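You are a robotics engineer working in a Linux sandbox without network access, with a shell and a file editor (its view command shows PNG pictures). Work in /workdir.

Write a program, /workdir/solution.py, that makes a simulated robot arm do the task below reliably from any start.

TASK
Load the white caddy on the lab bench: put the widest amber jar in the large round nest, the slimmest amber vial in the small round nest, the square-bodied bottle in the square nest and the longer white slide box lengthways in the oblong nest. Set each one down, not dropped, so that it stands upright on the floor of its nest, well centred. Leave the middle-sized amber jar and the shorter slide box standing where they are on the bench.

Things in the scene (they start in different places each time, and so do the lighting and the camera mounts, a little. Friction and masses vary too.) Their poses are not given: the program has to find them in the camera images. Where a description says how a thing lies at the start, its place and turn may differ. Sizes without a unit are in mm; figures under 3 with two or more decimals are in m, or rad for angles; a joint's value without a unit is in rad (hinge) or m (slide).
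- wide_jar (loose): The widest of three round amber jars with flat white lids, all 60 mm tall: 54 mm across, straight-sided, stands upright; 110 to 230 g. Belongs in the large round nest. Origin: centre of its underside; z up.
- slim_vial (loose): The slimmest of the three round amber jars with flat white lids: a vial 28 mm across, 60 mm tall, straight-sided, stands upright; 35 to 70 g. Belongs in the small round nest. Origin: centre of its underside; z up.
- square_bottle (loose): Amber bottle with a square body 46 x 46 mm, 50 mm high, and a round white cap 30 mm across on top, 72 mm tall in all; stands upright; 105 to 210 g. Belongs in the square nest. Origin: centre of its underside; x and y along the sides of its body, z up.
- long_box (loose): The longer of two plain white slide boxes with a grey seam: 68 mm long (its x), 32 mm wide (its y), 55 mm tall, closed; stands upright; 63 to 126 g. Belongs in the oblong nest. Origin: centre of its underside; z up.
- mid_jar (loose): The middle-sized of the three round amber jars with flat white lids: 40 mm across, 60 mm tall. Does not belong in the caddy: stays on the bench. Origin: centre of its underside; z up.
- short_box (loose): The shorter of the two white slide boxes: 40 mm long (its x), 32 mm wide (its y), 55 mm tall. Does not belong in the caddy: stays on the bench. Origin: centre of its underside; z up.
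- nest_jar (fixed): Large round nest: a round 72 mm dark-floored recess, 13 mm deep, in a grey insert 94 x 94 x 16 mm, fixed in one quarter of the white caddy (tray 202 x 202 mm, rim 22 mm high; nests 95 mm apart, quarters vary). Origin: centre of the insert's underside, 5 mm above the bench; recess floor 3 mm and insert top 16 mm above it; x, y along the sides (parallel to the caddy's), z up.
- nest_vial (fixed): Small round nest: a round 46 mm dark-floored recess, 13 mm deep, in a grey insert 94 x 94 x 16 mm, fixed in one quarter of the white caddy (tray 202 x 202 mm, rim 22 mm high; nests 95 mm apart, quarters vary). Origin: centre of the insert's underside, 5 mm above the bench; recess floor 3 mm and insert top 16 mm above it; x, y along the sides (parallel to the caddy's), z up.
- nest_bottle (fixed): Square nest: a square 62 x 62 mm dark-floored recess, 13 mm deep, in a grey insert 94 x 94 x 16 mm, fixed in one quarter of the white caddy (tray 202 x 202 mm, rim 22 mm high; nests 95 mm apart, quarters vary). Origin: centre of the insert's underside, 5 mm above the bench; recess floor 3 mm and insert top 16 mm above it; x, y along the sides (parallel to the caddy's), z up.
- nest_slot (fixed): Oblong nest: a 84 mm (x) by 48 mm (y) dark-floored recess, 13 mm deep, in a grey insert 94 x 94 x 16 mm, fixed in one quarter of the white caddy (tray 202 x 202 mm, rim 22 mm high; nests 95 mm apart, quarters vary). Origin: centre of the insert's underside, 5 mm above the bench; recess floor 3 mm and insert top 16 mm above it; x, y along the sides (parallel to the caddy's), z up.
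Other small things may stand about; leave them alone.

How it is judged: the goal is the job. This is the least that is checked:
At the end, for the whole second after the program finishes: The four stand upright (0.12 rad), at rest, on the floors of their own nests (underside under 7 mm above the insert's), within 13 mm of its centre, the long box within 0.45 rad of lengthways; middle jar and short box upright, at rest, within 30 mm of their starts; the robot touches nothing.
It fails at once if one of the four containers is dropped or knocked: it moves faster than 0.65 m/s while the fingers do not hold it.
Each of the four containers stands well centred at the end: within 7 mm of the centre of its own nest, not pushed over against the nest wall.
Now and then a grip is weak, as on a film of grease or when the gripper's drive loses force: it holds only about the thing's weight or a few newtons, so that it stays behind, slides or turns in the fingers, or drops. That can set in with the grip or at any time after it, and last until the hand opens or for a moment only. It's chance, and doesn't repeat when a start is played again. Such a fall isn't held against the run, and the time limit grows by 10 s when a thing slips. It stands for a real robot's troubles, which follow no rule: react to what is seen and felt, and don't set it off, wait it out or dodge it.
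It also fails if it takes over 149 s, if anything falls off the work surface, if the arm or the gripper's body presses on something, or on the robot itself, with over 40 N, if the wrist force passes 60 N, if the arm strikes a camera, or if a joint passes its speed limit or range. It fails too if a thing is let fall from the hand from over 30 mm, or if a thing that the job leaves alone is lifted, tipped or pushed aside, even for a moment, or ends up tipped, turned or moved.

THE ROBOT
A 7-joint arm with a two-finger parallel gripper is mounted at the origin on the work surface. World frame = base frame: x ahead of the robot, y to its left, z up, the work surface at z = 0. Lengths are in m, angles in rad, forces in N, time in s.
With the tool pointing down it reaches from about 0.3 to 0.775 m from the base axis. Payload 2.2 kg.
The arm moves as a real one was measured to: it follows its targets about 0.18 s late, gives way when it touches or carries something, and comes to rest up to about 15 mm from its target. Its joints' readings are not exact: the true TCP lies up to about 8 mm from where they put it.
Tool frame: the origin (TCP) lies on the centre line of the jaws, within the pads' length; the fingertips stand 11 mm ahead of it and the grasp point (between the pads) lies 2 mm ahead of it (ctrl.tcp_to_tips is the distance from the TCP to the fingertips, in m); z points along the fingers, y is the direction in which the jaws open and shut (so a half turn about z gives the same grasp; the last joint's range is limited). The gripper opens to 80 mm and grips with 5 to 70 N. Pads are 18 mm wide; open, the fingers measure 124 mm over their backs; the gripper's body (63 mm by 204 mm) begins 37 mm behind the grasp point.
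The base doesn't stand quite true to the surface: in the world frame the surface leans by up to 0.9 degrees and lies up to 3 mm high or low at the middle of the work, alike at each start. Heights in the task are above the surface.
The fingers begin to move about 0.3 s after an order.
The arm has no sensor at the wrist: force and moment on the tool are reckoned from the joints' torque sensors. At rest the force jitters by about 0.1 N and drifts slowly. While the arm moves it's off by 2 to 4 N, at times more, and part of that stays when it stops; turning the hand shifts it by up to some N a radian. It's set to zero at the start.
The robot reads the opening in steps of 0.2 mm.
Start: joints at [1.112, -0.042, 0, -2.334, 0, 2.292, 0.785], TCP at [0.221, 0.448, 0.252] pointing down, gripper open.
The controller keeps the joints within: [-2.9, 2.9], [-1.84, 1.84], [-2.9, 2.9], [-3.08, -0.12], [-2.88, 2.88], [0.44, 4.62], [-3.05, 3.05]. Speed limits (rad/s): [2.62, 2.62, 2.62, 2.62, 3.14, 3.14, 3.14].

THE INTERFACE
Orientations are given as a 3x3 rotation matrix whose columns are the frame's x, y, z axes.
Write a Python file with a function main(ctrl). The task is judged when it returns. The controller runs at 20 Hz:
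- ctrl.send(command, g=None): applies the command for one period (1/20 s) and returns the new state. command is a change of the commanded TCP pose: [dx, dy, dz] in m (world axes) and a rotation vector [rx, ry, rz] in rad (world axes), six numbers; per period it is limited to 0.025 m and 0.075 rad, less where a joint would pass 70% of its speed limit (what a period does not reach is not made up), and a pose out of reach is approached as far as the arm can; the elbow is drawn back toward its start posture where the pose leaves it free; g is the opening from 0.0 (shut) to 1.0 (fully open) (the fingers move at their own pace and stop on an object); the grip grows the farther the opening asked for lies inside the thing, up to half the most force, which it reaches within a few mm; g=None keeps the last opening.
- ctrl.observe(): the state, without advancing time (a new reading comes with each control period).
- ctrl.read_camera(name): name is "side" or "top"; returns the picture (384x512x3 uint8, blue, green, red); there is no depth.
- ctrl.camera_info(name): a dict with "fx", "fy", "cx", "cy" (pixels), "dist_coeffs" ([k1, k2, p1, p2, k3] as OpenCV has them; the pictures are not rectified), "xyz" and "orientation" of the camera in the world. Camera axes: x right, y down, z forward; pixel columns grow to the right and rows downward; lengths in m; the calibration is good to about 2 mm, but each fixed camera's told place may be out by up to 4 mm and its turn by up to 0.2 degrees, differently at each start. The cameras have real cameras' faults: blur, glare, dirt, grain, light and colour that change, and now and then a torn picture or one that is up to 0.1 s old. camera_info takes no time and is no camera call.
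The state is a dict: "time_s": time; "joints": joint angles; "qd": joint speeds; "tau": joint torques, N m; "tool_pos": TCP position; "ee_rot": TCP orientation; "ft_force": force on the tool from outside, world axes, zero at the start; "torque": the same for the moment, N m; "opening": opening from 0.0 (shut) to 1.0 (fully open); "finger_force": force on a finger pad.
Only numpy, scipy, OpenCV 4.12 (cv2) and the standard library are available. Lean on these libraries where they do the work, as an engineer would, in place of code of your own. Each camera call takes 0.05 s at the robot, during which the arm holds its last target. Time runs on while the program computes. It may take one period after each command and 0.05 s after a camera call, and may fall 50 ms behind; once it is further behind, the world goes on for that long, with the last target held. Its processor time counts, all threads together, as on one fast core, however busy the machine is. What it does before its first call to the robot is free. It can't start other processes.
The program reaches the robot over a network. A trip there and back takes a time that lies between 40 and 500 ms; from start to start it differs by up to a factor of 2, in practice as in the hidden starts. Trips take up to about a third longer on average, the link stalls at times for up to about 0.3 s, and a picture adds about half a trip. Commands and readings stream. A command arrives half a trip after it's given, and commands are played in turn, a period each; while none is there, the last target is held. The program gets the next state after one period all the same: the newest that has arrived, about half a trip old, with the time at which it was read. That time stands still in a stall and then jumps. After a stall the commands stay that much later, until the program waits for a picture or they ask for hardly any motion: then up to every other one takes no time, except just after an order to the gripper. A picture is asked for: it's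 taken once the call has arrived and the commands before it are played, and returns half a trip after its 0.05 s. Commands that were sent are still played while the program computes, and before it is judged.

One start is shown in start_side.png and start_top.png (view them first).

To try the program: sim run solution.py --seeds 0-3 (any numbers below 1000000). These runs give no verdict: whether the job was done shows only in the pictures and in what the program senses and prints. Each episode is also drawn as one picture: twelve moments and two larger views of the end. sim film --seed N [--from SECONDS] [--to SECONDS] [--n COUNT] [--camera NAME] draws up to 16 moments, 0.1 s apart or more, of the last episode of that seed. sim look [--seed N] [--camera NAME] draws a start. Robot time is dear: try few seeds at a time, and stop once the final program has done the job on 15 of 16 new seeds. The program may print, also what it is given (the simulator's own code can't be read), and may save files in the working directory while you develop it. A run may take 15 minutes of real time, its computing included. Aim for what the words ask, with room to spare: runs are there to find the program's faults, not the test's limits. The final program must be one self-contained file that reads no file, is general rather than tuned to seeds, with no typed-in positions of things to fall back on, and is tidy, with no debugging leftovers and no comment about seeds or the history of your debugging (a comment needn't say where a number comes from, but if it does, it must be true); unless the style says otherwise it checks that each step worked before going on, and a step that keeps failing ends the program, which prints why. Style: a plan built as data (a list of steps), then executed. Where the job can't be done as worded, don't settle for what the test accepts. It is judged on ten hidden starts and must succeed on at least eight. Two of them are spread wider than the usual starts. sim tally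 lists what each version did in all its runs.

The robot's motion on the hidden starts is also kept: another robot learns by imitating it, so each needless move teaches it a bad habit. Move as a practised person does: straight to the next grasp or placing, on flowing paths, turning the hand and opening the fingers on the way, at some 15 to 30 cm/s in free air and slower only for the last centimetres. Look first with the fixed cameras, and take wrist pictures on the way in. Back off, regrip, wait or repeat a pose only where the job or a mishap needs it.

View /workdir/start_side.png

View /workdir/start_top.png

```bash
cd /workdir; ls -la; sim --help; sim run --help; sim look --help; sim film --help; nproc; python3 -c "import cv2,scipy,numpy;print(cv2.__version__,scipy.__version__,numpy.__version__)"
```

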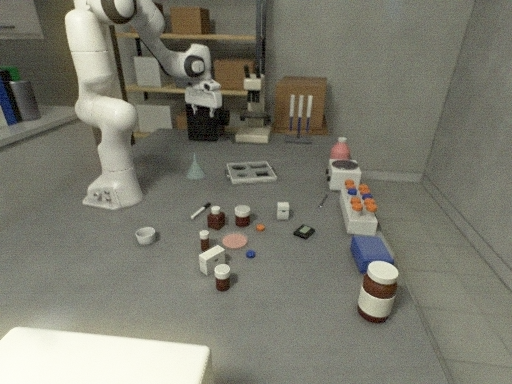

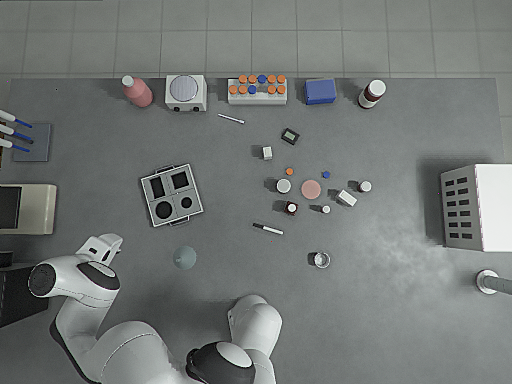

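```text
total 680
drwxr-xr-x  3 agent agent   4096 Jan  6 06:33 .
drwxr-xr-x 23 root  root    4096 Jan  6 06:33 ..
drwxr-xr-x  2 agent agent   4096 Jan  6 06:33 pics
-rw-r--r--  1 agent agent 369361 Jan  1  1970 start_side.png
-rw-r--r--  1 agent agent 310200 Jan  1  1970 start_top.png
usage: sim [-h] {run,look,film,tally} ...

positional arguments:
  {run,look,film,tally}

options:
  -h, --help            show this help message and exit
usage: sim run [-h] [--seeds SEEDS] [--film] program

positional arguments:
  program

options:
  -h, --help     show this help message and exit
  --seeds SEEDS
  --film
usage: sim look [-h] [--seed SEED] [--camera CAMERA]

options:
  -h, --help       show this help message and exit
  --seed SEED
  --camera CAMERA
usage: sim film [-h] [--seed SEED] [--from START] [--to STOP] [--n N]
                [--camera CAMERA]

options:
  -h, --help       show this help message and exit
  --seed SEED
  --from START
  --to STOP
  --n N
  --camera CAMERA
4
4.12.0 1.16.1 2.3.5
```

```bash
cd /workdir; mkdir -p dev data; cat > dev/cap.py <<'E'
import numpy as np, pickle, os, time
def main(ctrl):
    s=ctrl.observe()
    d={'s':s,'info':{n:ctrl.camera_info(n) for n in('top','side')},'top':[],'side':[]}
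    for i in range(3):
        for n in('top','side'):
            d[n].append(ctrl.read_camera(n))
    print(d['info'],s,ctrl.observe()['time_s'],ctrl.tcp_to_tips,[a for a in dir(ctrl) if a[0]!='_'])
    k=len(os.listdir('/workdir/data'))
    pickle.dump(d,open('/workdir/data/c%d_%d.pkl'%(k,os.getpid()),'wb'))
E
time sim run dev/cap.py --seeds 0-1; ls data pics; sim tally
```

```text
seed 0: ran (2.67 s)
  peaks (forces smoothed over 0.04 s; joint_speed as a share of its limit): {'wrist_N': 0.03, 'joint_speed': 0.0}
  printed:
    {'top': {'fx': 293.08000000000004, 'fy': 293.168, 'cx': 257.48400000000004, 'cy': 186.324, 'dist_coeffs': array([-0.0326 ,  0.03686, -0.00016, -0.00024, -0.01284]), 'xyz': array([ 0.33602889, -0.03701578,  1.16740026]), 'orientation': array([[-0.00594392, -0.987437  ,  0.15790137],
           [-0.99990651,  0.00392445, -0.01309814],
           [ 0.01231391, -0.15796447, -0.98736801]])}, 'side': {'fx': 319.6, 'fy': 319.6, 'cx': 254.38000000000002, 'cy': 206.45999999999998, 'dist_coeffs': array([0.0319, 0.    , 0.    , 0.    , 0.    ]), 'xyz': array([ 0.64854797, -1.05188999,  0.5678037 ]), 'orientation': array([[ 0.99064053,  0.07633722, -0.11315465],
           [ 0.13560161, -0.45561168,  0.87978986],
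           [ 0.01560613, -0.88689944, -0.46169885]])}} {'time_s': 0.0, 'joints': array([ 1.11189905e+00, -3.80818605e-02,  1.02035377e-04, -2.33451237e+00,
            6.29682017e-08,  2.29245955e+00,  7.85401843e-01]), 'qd': array([-1.71441769e-03,  7.21304581e-05, -1.48302114e-03,  8.38386866e-05,
            8.66115742e-04,  2.65068979e-03,  3.67761867e-04]), 'tau': array([  0.27527567, -27.27014917,   0.25479162,  21.14289164,
             0.46666723,   2.39596695,   0.04442247]), 'tool_pos': array([0.22125368, 0.44792724, 0.25025434]), 'ee_rot': array([[ 4.42869220e-01,  8.96584504e-01, -1.75516554e-03],
           [ 8.96577429e-01, -4.42872698e-01, -3.56199662e-03],
           [-3.97094587e-03,  3.85685806e-06, -9.99992116e-01]]), 'ft_force': array([0., 0., 0.]), 'torque': array([-0.0034646 , -0.00224103, -0.00521131]), 'finger_force': 0.0, 'opening': 1.0013043478260868} 1.3167 0.011 ['Unreachable', 'camera_info', 'observe', 'read_camera', 'send', 'tcp_to_tips']
seed 1: ran (2.4 s)
  peaks (forces smoothed over 0.04 s; joint_speed as a share of its limit): {'wrist_N': 0.03, 'joint_speed': 0.0}
  printed:
    {'top': {'fx': 293.08000000000004, 'fy': 293.168, 'cx': 257.48400000000004, 'cy': 186.324, 'dist_coeffs': array([-0.0326 ,  0.03686, -0.00016, -0.00024, -0.01284]), 'xyz': array([ 0.32084605, -0.02696455,  1.18984394]), 'orientation': array([[-0.02002562, -0.98585389,  0.16640636],
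           [-0.99977083,  0.01848609, -0.01079556],
           [ 0.00756664, -0.16658441, -0.98599816]])}, 'side': {'fx': 319.6, 'fy': 319.6, 'cx': 254.38000000000002, 'cy': 206.45999999999998, 'dist_coeffs': array([0.0319, 0.    , 0.    , 0.    , 0.    ]), 'xyz': array([ 0.64796483, -1.03720706,  0.58182672]), 'orientation': array([[ 0.99259939,  0.04042859, -0.11450756],
           [ 0.11997669, -0.47218727,  0.87329535],
           [-0.01876291, -0.88057067, -0.47354328]])}} {'time_s': 0.0, 'joints': array([ 1.11190032e+00, -3.80806953e-02,  1.00262203e-04, -2.33451364e+00,
            4.22141984e-07,  2.29246292e+00,  7.85399330e-01]), 'qd': array([-0.00146002,  0.0007182 ,  0.00183604,  0.00158882,  0.00108449,
            0.00133019,  0.00086617]), 'tau': array([  0.27580578, -27.26620465,   0.2566879 ,  21.14758715,
             0.47018096,   2.39748192,   0.04436071]), 'tool_pos': array([0.22125391, 0.44792723, 0.25025351]), 'ee_rot': array([[ 4.42867630e-01,  8.96585290e-01, -1.75505684e-03],
           [ 8.96578218e-01, -4.42871107e-01, -3.56101053e-03],
           [-3.97001363e-03,  3.51056057e-06, -9.99992119e-01]]), 'ft_force': array([0., 0., 0.]), 'torque': array([ 0.00514258, -0.01176598,  0.00348108]), 'finger_force': 0.0, 'opening': 1.0013043478260868} 1.0583 0.011 ['Unreachable', 'camera_info', 'observe', 'read_camera', 'send', 'tcp_to_tips']
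2 run
data:
c0_880.pkl
c1_879.pkl

pics:
version 1, dev/cap.py: 2 runs, on seeds 0-1; peak wrist force 0 N, highest fall 0 mm, largest shift of a thing to be left alone 0 mm
The program as it stands hasn't run.

real	0m5.101s
user	0m0.024s
sys	0m0.010s
```

```bash
cd /workdir; sed -i '/print(d/d' dev/cap.py; sim run dev/cap.py --seeds 2-15 | grep -c ran; ls -tr data; sim look --seed 3 --camera top; ls pics
cat > dev/show.py <<'E'
import pickle,glob,cv2,numpy as np,os
fs=sorted(glob.glob('data/c*.pkl'),key=os.path.getmtime)
D=[pickle.load(open(f,'rb')) for f in fs]
for n in('top','side'):
  for k in range(0,16,8):
    t=[cv2.resize(np.median(d[n],0).astype('u1')[(slice(90,300) if n=='top' else slice(130,340)),90:430],None,fx=1.5,fy=1.5,interpolation=cv2.INTER_CUBIC) for d in D[k:k+8]]
    t.append(t[0]*0)
    cv2.imwrite(f'dev/{n}{k}.png',np.vstack([np.hstack(t[i:i+3]) for i in(0,3,6)]))
d=D[0]
cv2.imwrite('dev/z.png',np.vstack([cv2.resize(d['top'][0][130:250,125:385],None,fx=6,fy=6,interpolation=cv2.INTER_CUBIC),cv2.resize(d['side'][0][150:300,120:380],None,fx=6,fy=6,interpolation=cv2.INTER_CUBIC)]))
E
python3 dev/show.py
```

View /workdir/dev/z.png

View /workdir/dev/top0.png

View /workdir/dev/top8.png

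View /workdir/dev/side0.png

```text
14
c0_880.pkl
c1_879.pkl
c2_1482.pkl
c3_1480.pkl
c4_1484.pkl
c5_1481.pkl
c6_2627.pkl
c7_2624.pkl
c8_2630.pkl
c9_2633.pkl
c10_3771.pkl
c11_3768.pkl
c12_3774.pkl
c13_3777.pkl
c14_4870.pkl
c15_4875.pkl
picture: /workdir/pics/look_1.png
look_1.png
```

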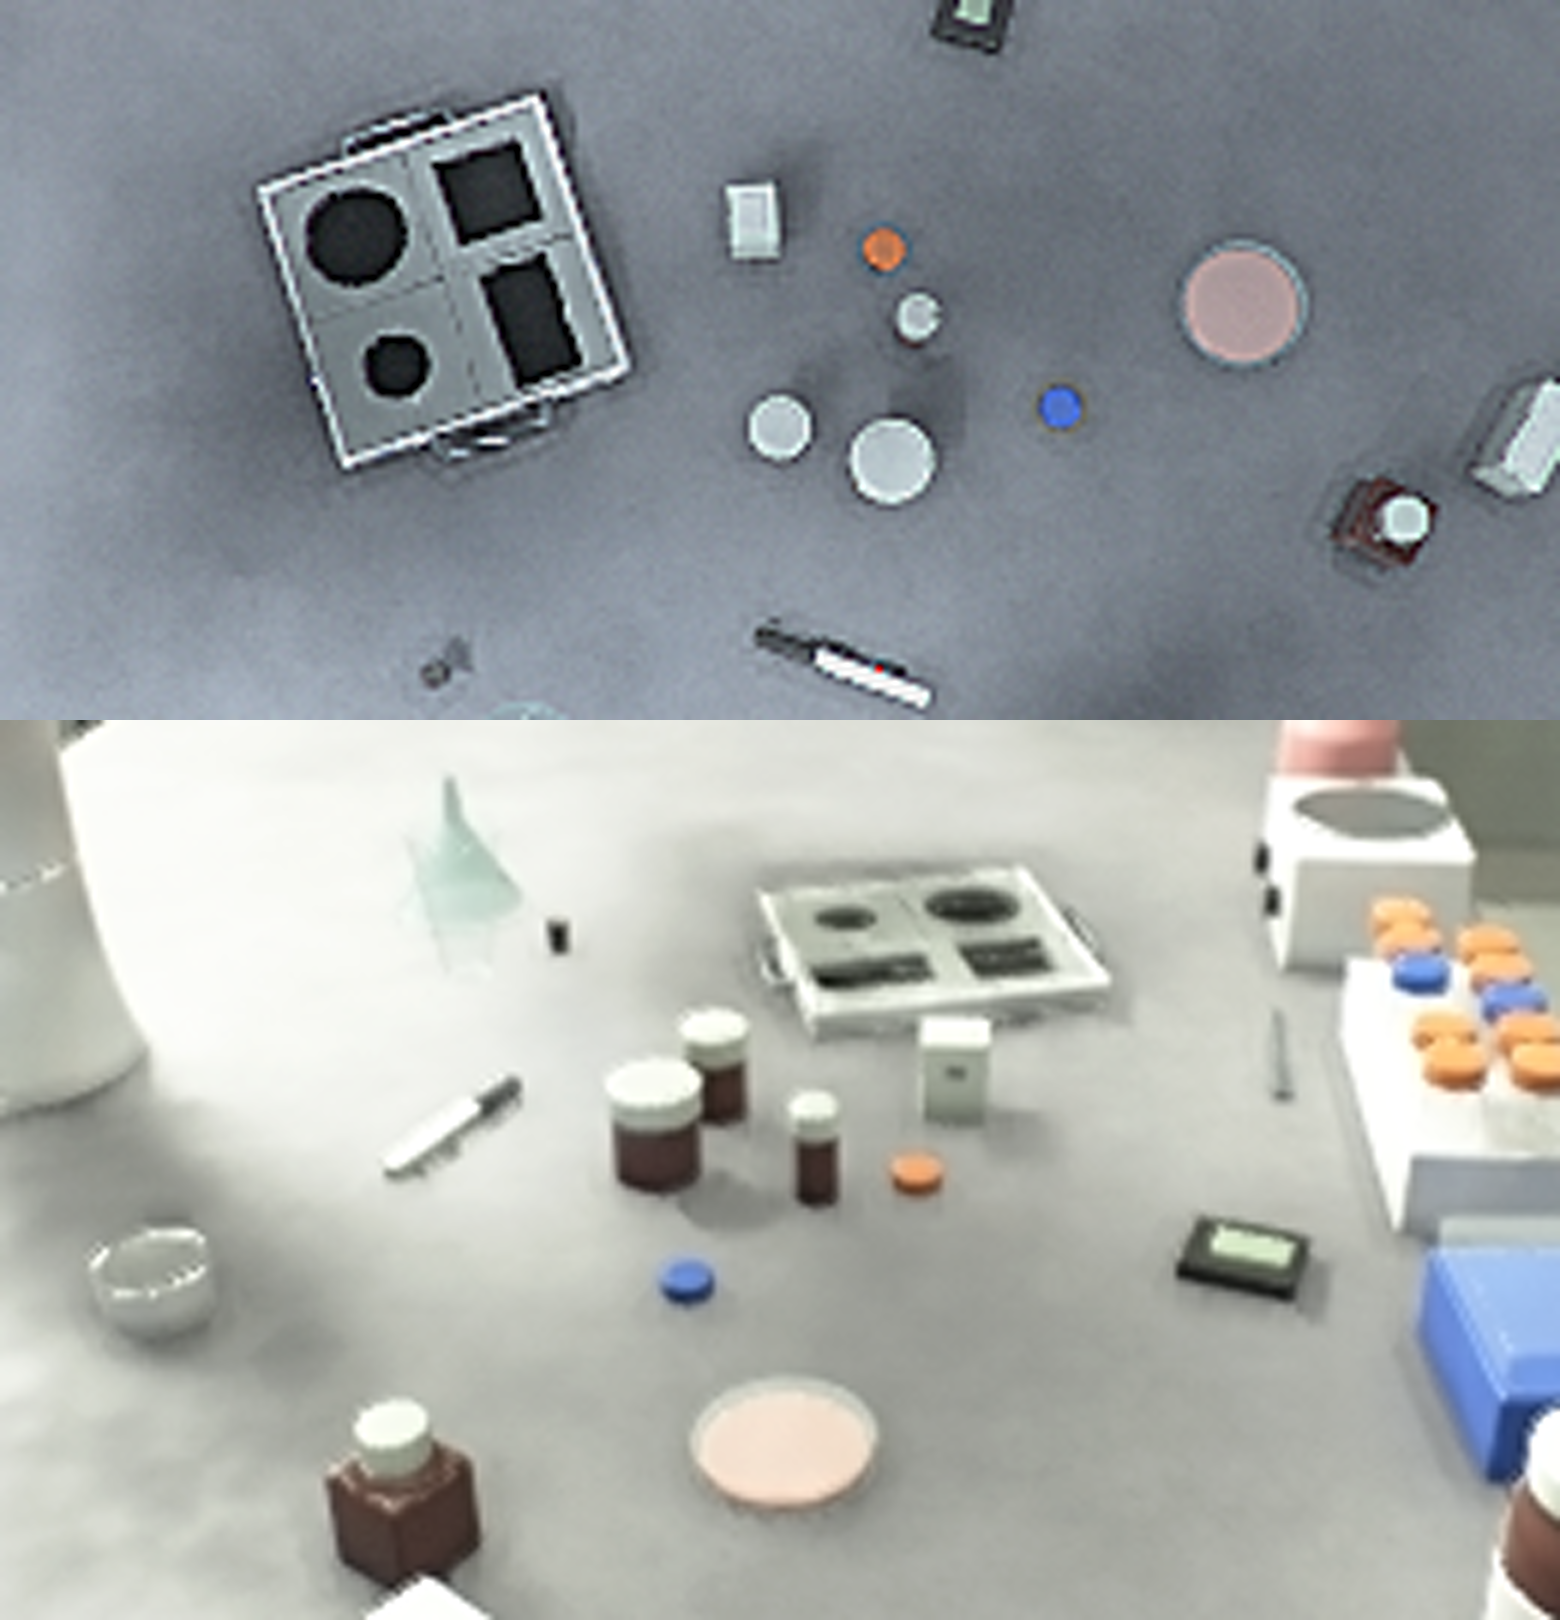

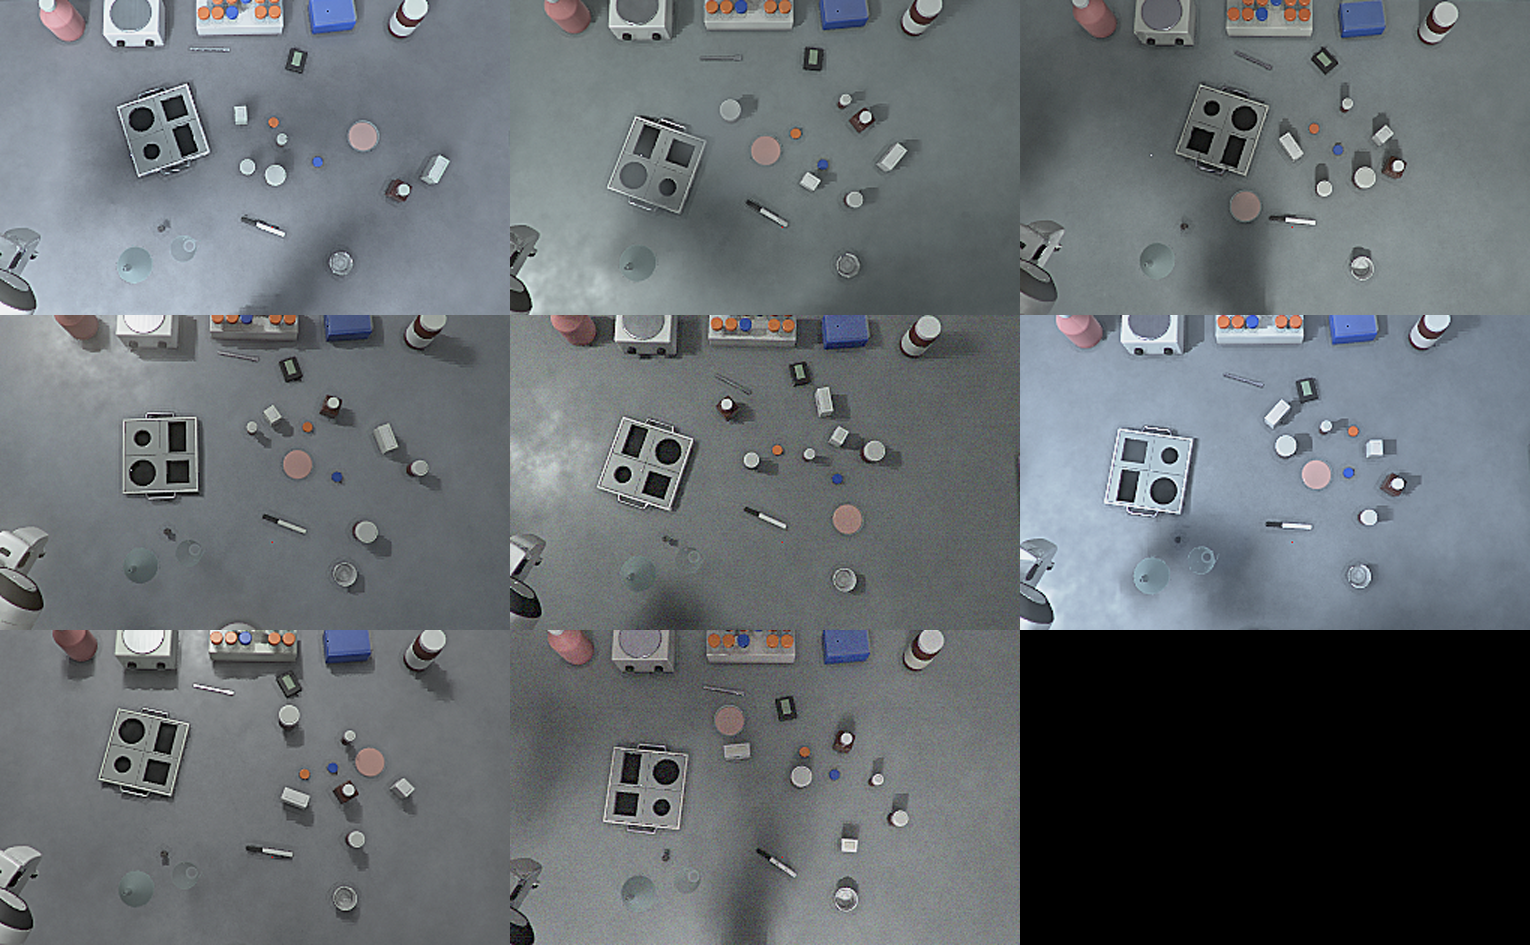

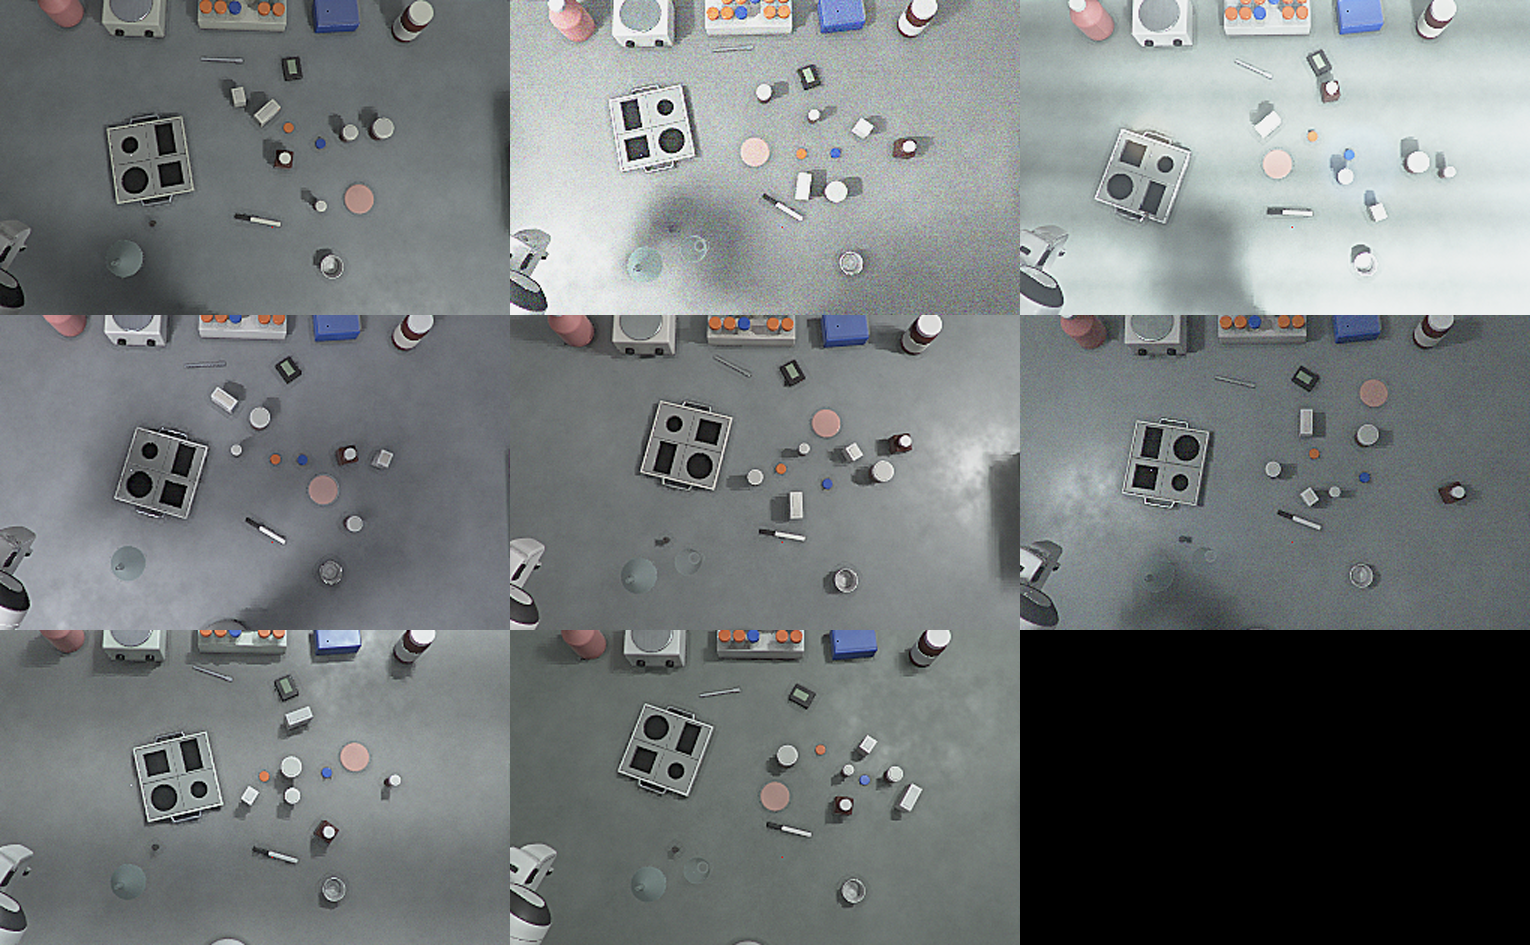

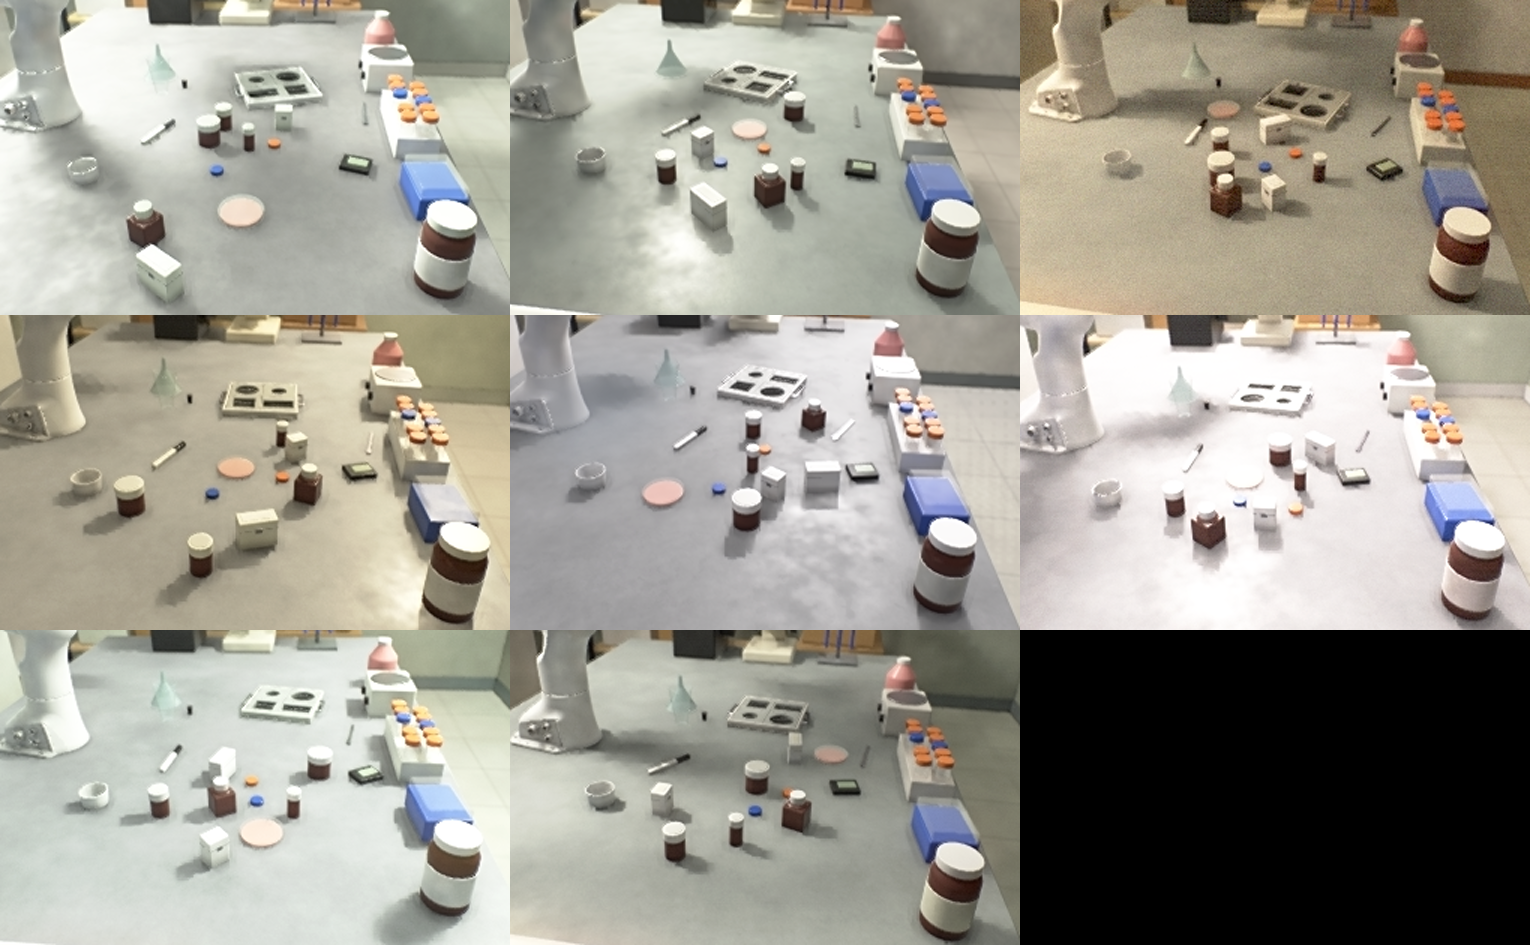

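```bash
cd /workdir; mkdir -p mv; cat > dev/mv.py <<'E'
import numpy as np, pickle, os
from scipy.spatial.transform import Rotation as Rot
def main(ctrl):
    s=ctrl.observe(); log=[]; shots=[]
    info={n:ctrl.camera_info(n) for n in('top','side')}
    p=s['tool_pos'].copy(); yaw=np.arctan2(s['ee_rot'][1,0],s['ee_rot'][0,0])
    def shot():
        im={n:ctrl.read_camera(n) for n in('top','side')}
        shots.append((ctrl.observe(),im))
    shot()
    for q,y,g in [((.52,.25,.11),.9,1),((.52,.25,.11),-.3,.4),((.45,.2,.11),0.3,.4),((.55,-.05,.11),0,1),((.45,-.3,.11),-1.2,1),((.65,-.2,.11),.6,.6),((.58,.28,.11),1.7,.6)]:
        q=np.array(q); n=int(max(np.linalg.norm(q-p)/.2,abs(y-yaw)/.7)*20)+5
        t=np.linspace(0,1,n+1); u=t**3*(10-15*t+6*t*t)
        p0=p.copy();y0=yaw
        for k in range(n+30):
            d=u[k+1]-u[k] if k<n else 0
            p=p+(q-p0)*d; yaw+=(y-y0)*d
            s=ctrl.send(np.r_[(q-p0)*d,0,0,(y-y0)*d],g); log.append((p.copy(),yaw,s))
        shot()
        print(np.round((s['tool_pos']-p)*1000,1),np.round(np.arctan2(s['ee_rot'][1,0],s['ee_rot'][0,0])-yaw,3),s['ee_rot'][:2,2].round(3),s['ft_force'].round(1),s['time_s'])
    pickle.dump((info,log,shots),open('/workdir/mv/%d.pkl'%os.getpid(),'wb'))
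E
time sim run dev/mv.py --seeds 0-1; ls mv
```

```text
seed 0: ran (30.32 s)
  peaks (forces smoothed over 0.04 s; joint_speed as a share of its limit): {'wrist_N': 1.34, 'joint_speed': 0.34}
  printed:
    [-7.3 -0.2 -1.2] -0.01 [-0.012 -0.001] [ 0.3  0.2 -0.7] 4.05
    [-6.8 -1.2 -2.1] 0.012 [-0.014  0.   ] [ 5.8 -5.6 -1. ] 7.9667
    [ 1.5  4.7 -5.4] -0.024 [-0.018 -0.005] [ 3.9 -3.2  0.4] 11.0167
    [-5.1  3.4 -1.2] -0.01 [ 0.009 -0.003] [ 3.8 -4.7  0.1] 14.5333
    [-2.9  4.1 -6.3] 0.012 [-0.004  0.006] [  1.9 -11.5  -0.8] 18.45
    [-4.5  3.1 -2.4] -0.014 [ 0.004 -0.009] [ 2.4 -0.8 -0.5] 23.275
    [-4.7 -0.6 -3. ] -0.014 [ 0.008 -0.003] [-4.3  0.2 -0.3] 28.0667
seed 1: ran (29.17 s)
  peaks (forces smoothed over 0.04 s; joint_speed as a share of its limit): {'wrist_N': 1.1, 'joint_speed': 0.34}
  printed:
    [-7.3 -0.2 -1.2] -0.009 [-0.012 -0.001] [-0.7  1.1 -0.5] 3.975
    [-6.8 -1.2 -2.1] 0.012 [-0.014  0.   ] [-4.9  0.7  0.9] 7.8
    [ 1.4  4.7 -5.4] -0.024 [-0.018 -0.005] [-2.9  0.1  0.8] 10.8
    [-5.1  3.5 -1.2] -0.01 [ 0.009 -0.002] [-3.7  1.  -0. ] 14.2417
    [-3.   4.2 -6.2] 0.012 [-0.003  0.007] [-6.8  5.2  0.4] 18.075
    [-4.5  3.  -2.5] -0.014 [ 0.004 -0.009] [-1.9  0.1  0.7] 22.7833
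    [-4.5 -0.7 -3.2] -0.014 [ 0.008 -0.003] [ 1.9  1.8 -0.7] 27.3167
seed 0 drawn, picture: /workdir/pics/film_18_0.png
seed 1 drawn, picture: /workdir/pics/film_18_1.png
2 run
5584.pkl
5585.pkl

real	0m21.304s
user	0m0.034s
sys	0m0.004s
```

```bash
cd /workdir; python3 -c "import matplotlib; print(matplotlib.__version__)"; pip list 2>/dev/null | head -30; cat > dev/geo.py <<'E'
import numpy as np,cv2
def proj(i,P):
    P=np.asarray(P,float); q=(P-i['xyz'])@i['orientation']; x=q[...,0]/q[...,2];y=q[...,1]/q[...,2]
    k1,k2,p1,p2,k3=i['dist_coeffs'];r=x*x+y*y;f=1+r*(k1+r*(k2+r*k3))
    return np.stack([(x*f+2*p1*x*y+p2*(r+2*x*x))*i['fx']+i['cx'],(y*f+p1*(r+2*y*y)+2*p2*x*y)*i['fy']+i['cy']],-1)
E
cat > dev/s2.py <<'E'
import pickle,glob,cv2,numpy as np
from geo import proj
info,log,shots=pickle.load(open('mv/5584.pkl','rb'))
for n in('top','side'):
  T=[]
  for s,im in shots:
    c=proj(info[n],s['tool_pos']); w=48
    t=cv2.resize(cv2.getRectSubPix(im[n],(2*w,2*w),tuple(np.round(c))),None,fx=4,fy=4,interpolation=cv2.INTER_CUBIC)
    for y in(-.04,0,.04):
        q=(proj(info[n],s['tool_pos']+s['ee_rot']@[0,y*s['opening'],.011])-np.round(c)+w)*4
        cv2.circle(t,tuple(np.round(q).astype(int)),2,(0,0,255),-1)
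    T.append(t)
  cv2.imwrite(f'dev/h{n}.png',np.vstack([np.hstack(T[:4]),np.hstack(T[4:])]))
for p,y,s in log[:130:2]: print(s['time_s'],(p*1000).round(1),((s['tool_pos']-p)*1000).round(1),s['ft_force'].round(1),round(s['opening'],3))
E
python3 dev/s2.py
```

View /workdir/dev/htop.png

View /workdir/dev/hside.png

```text
0.375 [221.3 447.9 250.2] [-0.  0.  0.] [-0.1  0.1 -0.1] 1.001
0.475 [222.2 447.3 249.8] [-0.9  0.6  0.4] [-0.1  0.1 -0.1] 1.001
0.575 [225.2 445.3 248.4] [-3.9  2.6  1.8] [-0.  -0.   0.1] 1.001
0.675 [231.2 441.3 245.6] [-9.9  6.6  4.7] [-0.1  0.1 -0. ] 1.001
0.775 [240.8 435.  241.1] [-19.2  12.7   8.9] [-0.5  0.7 -0.3] 1.001
0.875 [254.  426.2 234.9] [-30.4  19.6  14. ] [-0.9  1.6  0.1] 1.001
0.9667 [270.9 415.  226.9] [-42.3  26.9  19.5] [-1.   1.3  0.6] 1.001
1.075 [291.  401.7 217.5] [-51.4  33.1  24.2] [-0.5  1.7  0.1] 1.001
1.175 [313.7 386.7 206.9] [-59.7  38.9  28.5] [-0.4  2.   0.6] 1.001
1.275 [338.4 370.3 195.3] [-66.4  43.6  32.1] [-0.1  1.2  0.1] 1.001
1.375 [364.1 353.3 183.2] [-71.1  46.7  34.8] [-0.4  0.5  0.3] 1.001
1.4667 [390.1 336.1 171. ] [-75.4  49.2  37.4] [ 0.3  0.4 -0.1] 1.001
1.575 [415.4 319.3 159.1] [-74.   46.2  36.4] [-0.1  0.9  0. ] 1.001
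1.675 [439.2 303.5 147.9] [-74.   42.1  34.6] [ 0.3  0.4 -0.1] 1.001
1.775 [460.7 289.3 137.8] [-72.   37.2  32.3] [-0.6  0.4 -0.3] 1.001
1.875 [479.2 277.  129.1] [-67.2  32.3  29.9] [0.2 0.3 0.2] 1.001
1.975 [494.3 267.  122.1] [-59.9  26.9  26.6] [-0.1  0.3  0. ] 1.001
2.0667 [505.7 259.5 116.7] [-52.4  22.   23. ] [-0.5 -1.2 -1. ] 1.001
2.175 [513.5 254.3 113.1] [-40.8  14.6  17. ] [-0.3  0.1 -1. ] 1.001
2.275 [517.9 251.4 111. ] [-30.5   8.   11.6] [-0.5 -0.1  0.1] 1.001
2.375 [519.7 250.2 110.1] [-20.9   1.9   6.7] [-0.1  0.7 -0.2] 1.001
2.475 [520. 250. 110.] [-13.3  -2.4   2.9] [-0.4  0.1 -0.8] 1.001
2.575 [520. 250. 110.] [-8.9 -4.1  0.5] [-0.4  0.4 -0.3] 1.001
2.675 [520. 250. 110.] [-7.2 -3.8 -0.5] [-0.6  0.3 -0.6] 1.001
2.7667 [520. 250. 110.] [-7.  -2.7 -0.5] [-1.1  0.5 -0.5] 1.001
2.8667 [520. 250. 110.] [-7.1 -1.6 -0.4] [-1.   0.5 -0.1] 1.001
2.975 [520. 250. 110.] [-7.2 -1.  -0.4] [-1.5  0.3 -0.1] 1.001
3.075 [520. 250. 110.] [-7.3 -0.8 -0.6] [-1.3  0.4  0.4] 1.001
3.1667 [520. 250. 110.] [-7.3 -0.7 -0.7] [-1.1  0.4 -0. ] 1.001
3.275 [520. 250. 110.] [-7.3 -0.6 -0.8] [-0.8  0.3  0. ] 1.001
3.3667 [520. 250. 110.] [-7.3 -0.5 -0.9] [-1.3  0.6  0.2] 1.001
3.475 [520. 250. 110.] [-7.4 -0.3 -0.9] [-0.9  0.5  0.6] 1.001
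3.575 [520. 250. 110.] [-7.4 -0.1 -1. ] [-0.3  0.9 -0. ] 1.001
3.675 [520. 250. 110.] [-7.4 -0.1 -1.1] [-0.5  0.7 -0.3] 1.001
3.7667 [520. 250. 110.] [-7.4 -0.1 -1.1] [-0.6  1.3 -1.1] 1.001
3.875 [520. 250. 110.] [-7.3 -0.2 -1.2] [-0.7  1.4 -0.8] 1.001
3.975 [520. 250. 110.] [-7.3 -0.2 -1.2] [-0.7  1.1 -0.5] 1.001
4.45 [520. 250. 110.] [-7.1 -0.3 -1.4] [-1.1  0.9 -1. ] 1.001
4.55 [520. 250. 110.] [-7.2 -0.3 -1.4] [-1.   1.  -1.1] 1.001
4.65 [520. 250. 110.] [-7.2 -0.2 -1.4] [-1.2  0.6 -0.7] 1.001
4.75 [520. 250. 110.] [-7.1 -0.3 -1.4] [-1.   1.1 -0.6] 0.998
4.85 [520. 250. 110.] [-6.9 -0.8 -1.4] [-0.3  0.   0.5] 0.913
4.95 [520. 250. 110.] [-6.8 -1.1 -1.4] [-0.4 -0.7 -0.3] 0.794
5.05 [520. 250. 110.] [-6.8 -1.1 -1.4] [-1.   0.4  0.4] 0.67
5.15 [520. 250. 110.] [-6.7 -1.  -1.4] [-0.7  0.7  0.9] 0.548
5.2333 [520. 250. 110.] [-6.7 -1.1 -1.4] [-1.2  1.4  0.2] 0.444
5.35 [520. 250. 110.] [-6.2 -2.  -1.2] [-1.6 -1.1  0.1] 0.405
5.4417 [520. 250. 110.] [-5.7 -2.7 -1. ] [-2.5 -0.9  0.6] 0.402
5.55 [520. 250. 110.] [-5.5 -2.8 -0.6] [-2.3  0.  -0.4] 0.399
5.65 [520. 250. 110.] [-5.5 -2.4 -0.1] [-3.5  0.2 -1.1] 0.399
5.75 [520. 250. 110.] [-5.5 -2.   0.2] [-2.9 -0.5  0.4] 0.399
5.8417 [520. 250. 110.] [-5.5 -1.9  0.3] [-4.2  0.2  0.2] 0.399
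5.95 [520. 250. 110.] [-5.5 -1.9  0.2] [-5.   0.7 -0.3] 0.399
6.0417 [520. 250. 110.] [-5.5 -2.   0.1] [-3.7  0.3  0.1] 0.399
6.15 [520. 250. 110.] [-5.4 -2.1 -0. ] [-5.5  1.  -0.2] 0.399
6.25 [520. 250. 110.] [-5.4 -2.3 -0.1] [-5.6  1.3  0.1] 0.399
6.35 [520. 250. 110.] [-5.4 -2.3 -0.1] [-6.2  0.8 -0.5] 0.399
6.4417 [520. 250. 110.] [-5.4 -2.3 -0.1] [-5.6  1.5  0.1] 0.399
6.55 [520. 250. 110.] [-5.4 -2.3 -0.1] [-4.5  1.4 -0.2] 0.399
6.65 [520. 250. 110.] [-5.4 -2.3 -0.1] [-4.3  1.6 -0. ] 0.399
6.7417 [520. 250. 110.] [-5.5 -2.1 -0.1] [-4.6  1.2  0.1] 0.399
6.8417 [520. 250. 110.] [-5.8 -1.6 -0.3] [-4.6  1.8 -0.2] 0.399
6.95 [520. 250. 110.] [-6.1 -1.3 -0.5] [-4.1  1.8  0.2] 0.399
7.05 [520. 250. 110.] [-6.3 -1.2 -0.8] [-3.5  1.  -0. ] 0.399
7.1417 [520. 250. 110.] [-6.4 -1.1 -1. ] [-4.5  0.7  0.4] 0.399
Traceback (most recent call last):
  File "<string>", line 1, in <module>
    import matplotlib; print(matplotlib.__version__)
    ^^^^^^^^^^^^^^^^^
ModuleNotFoundError: No module named 'matplotlib'
```

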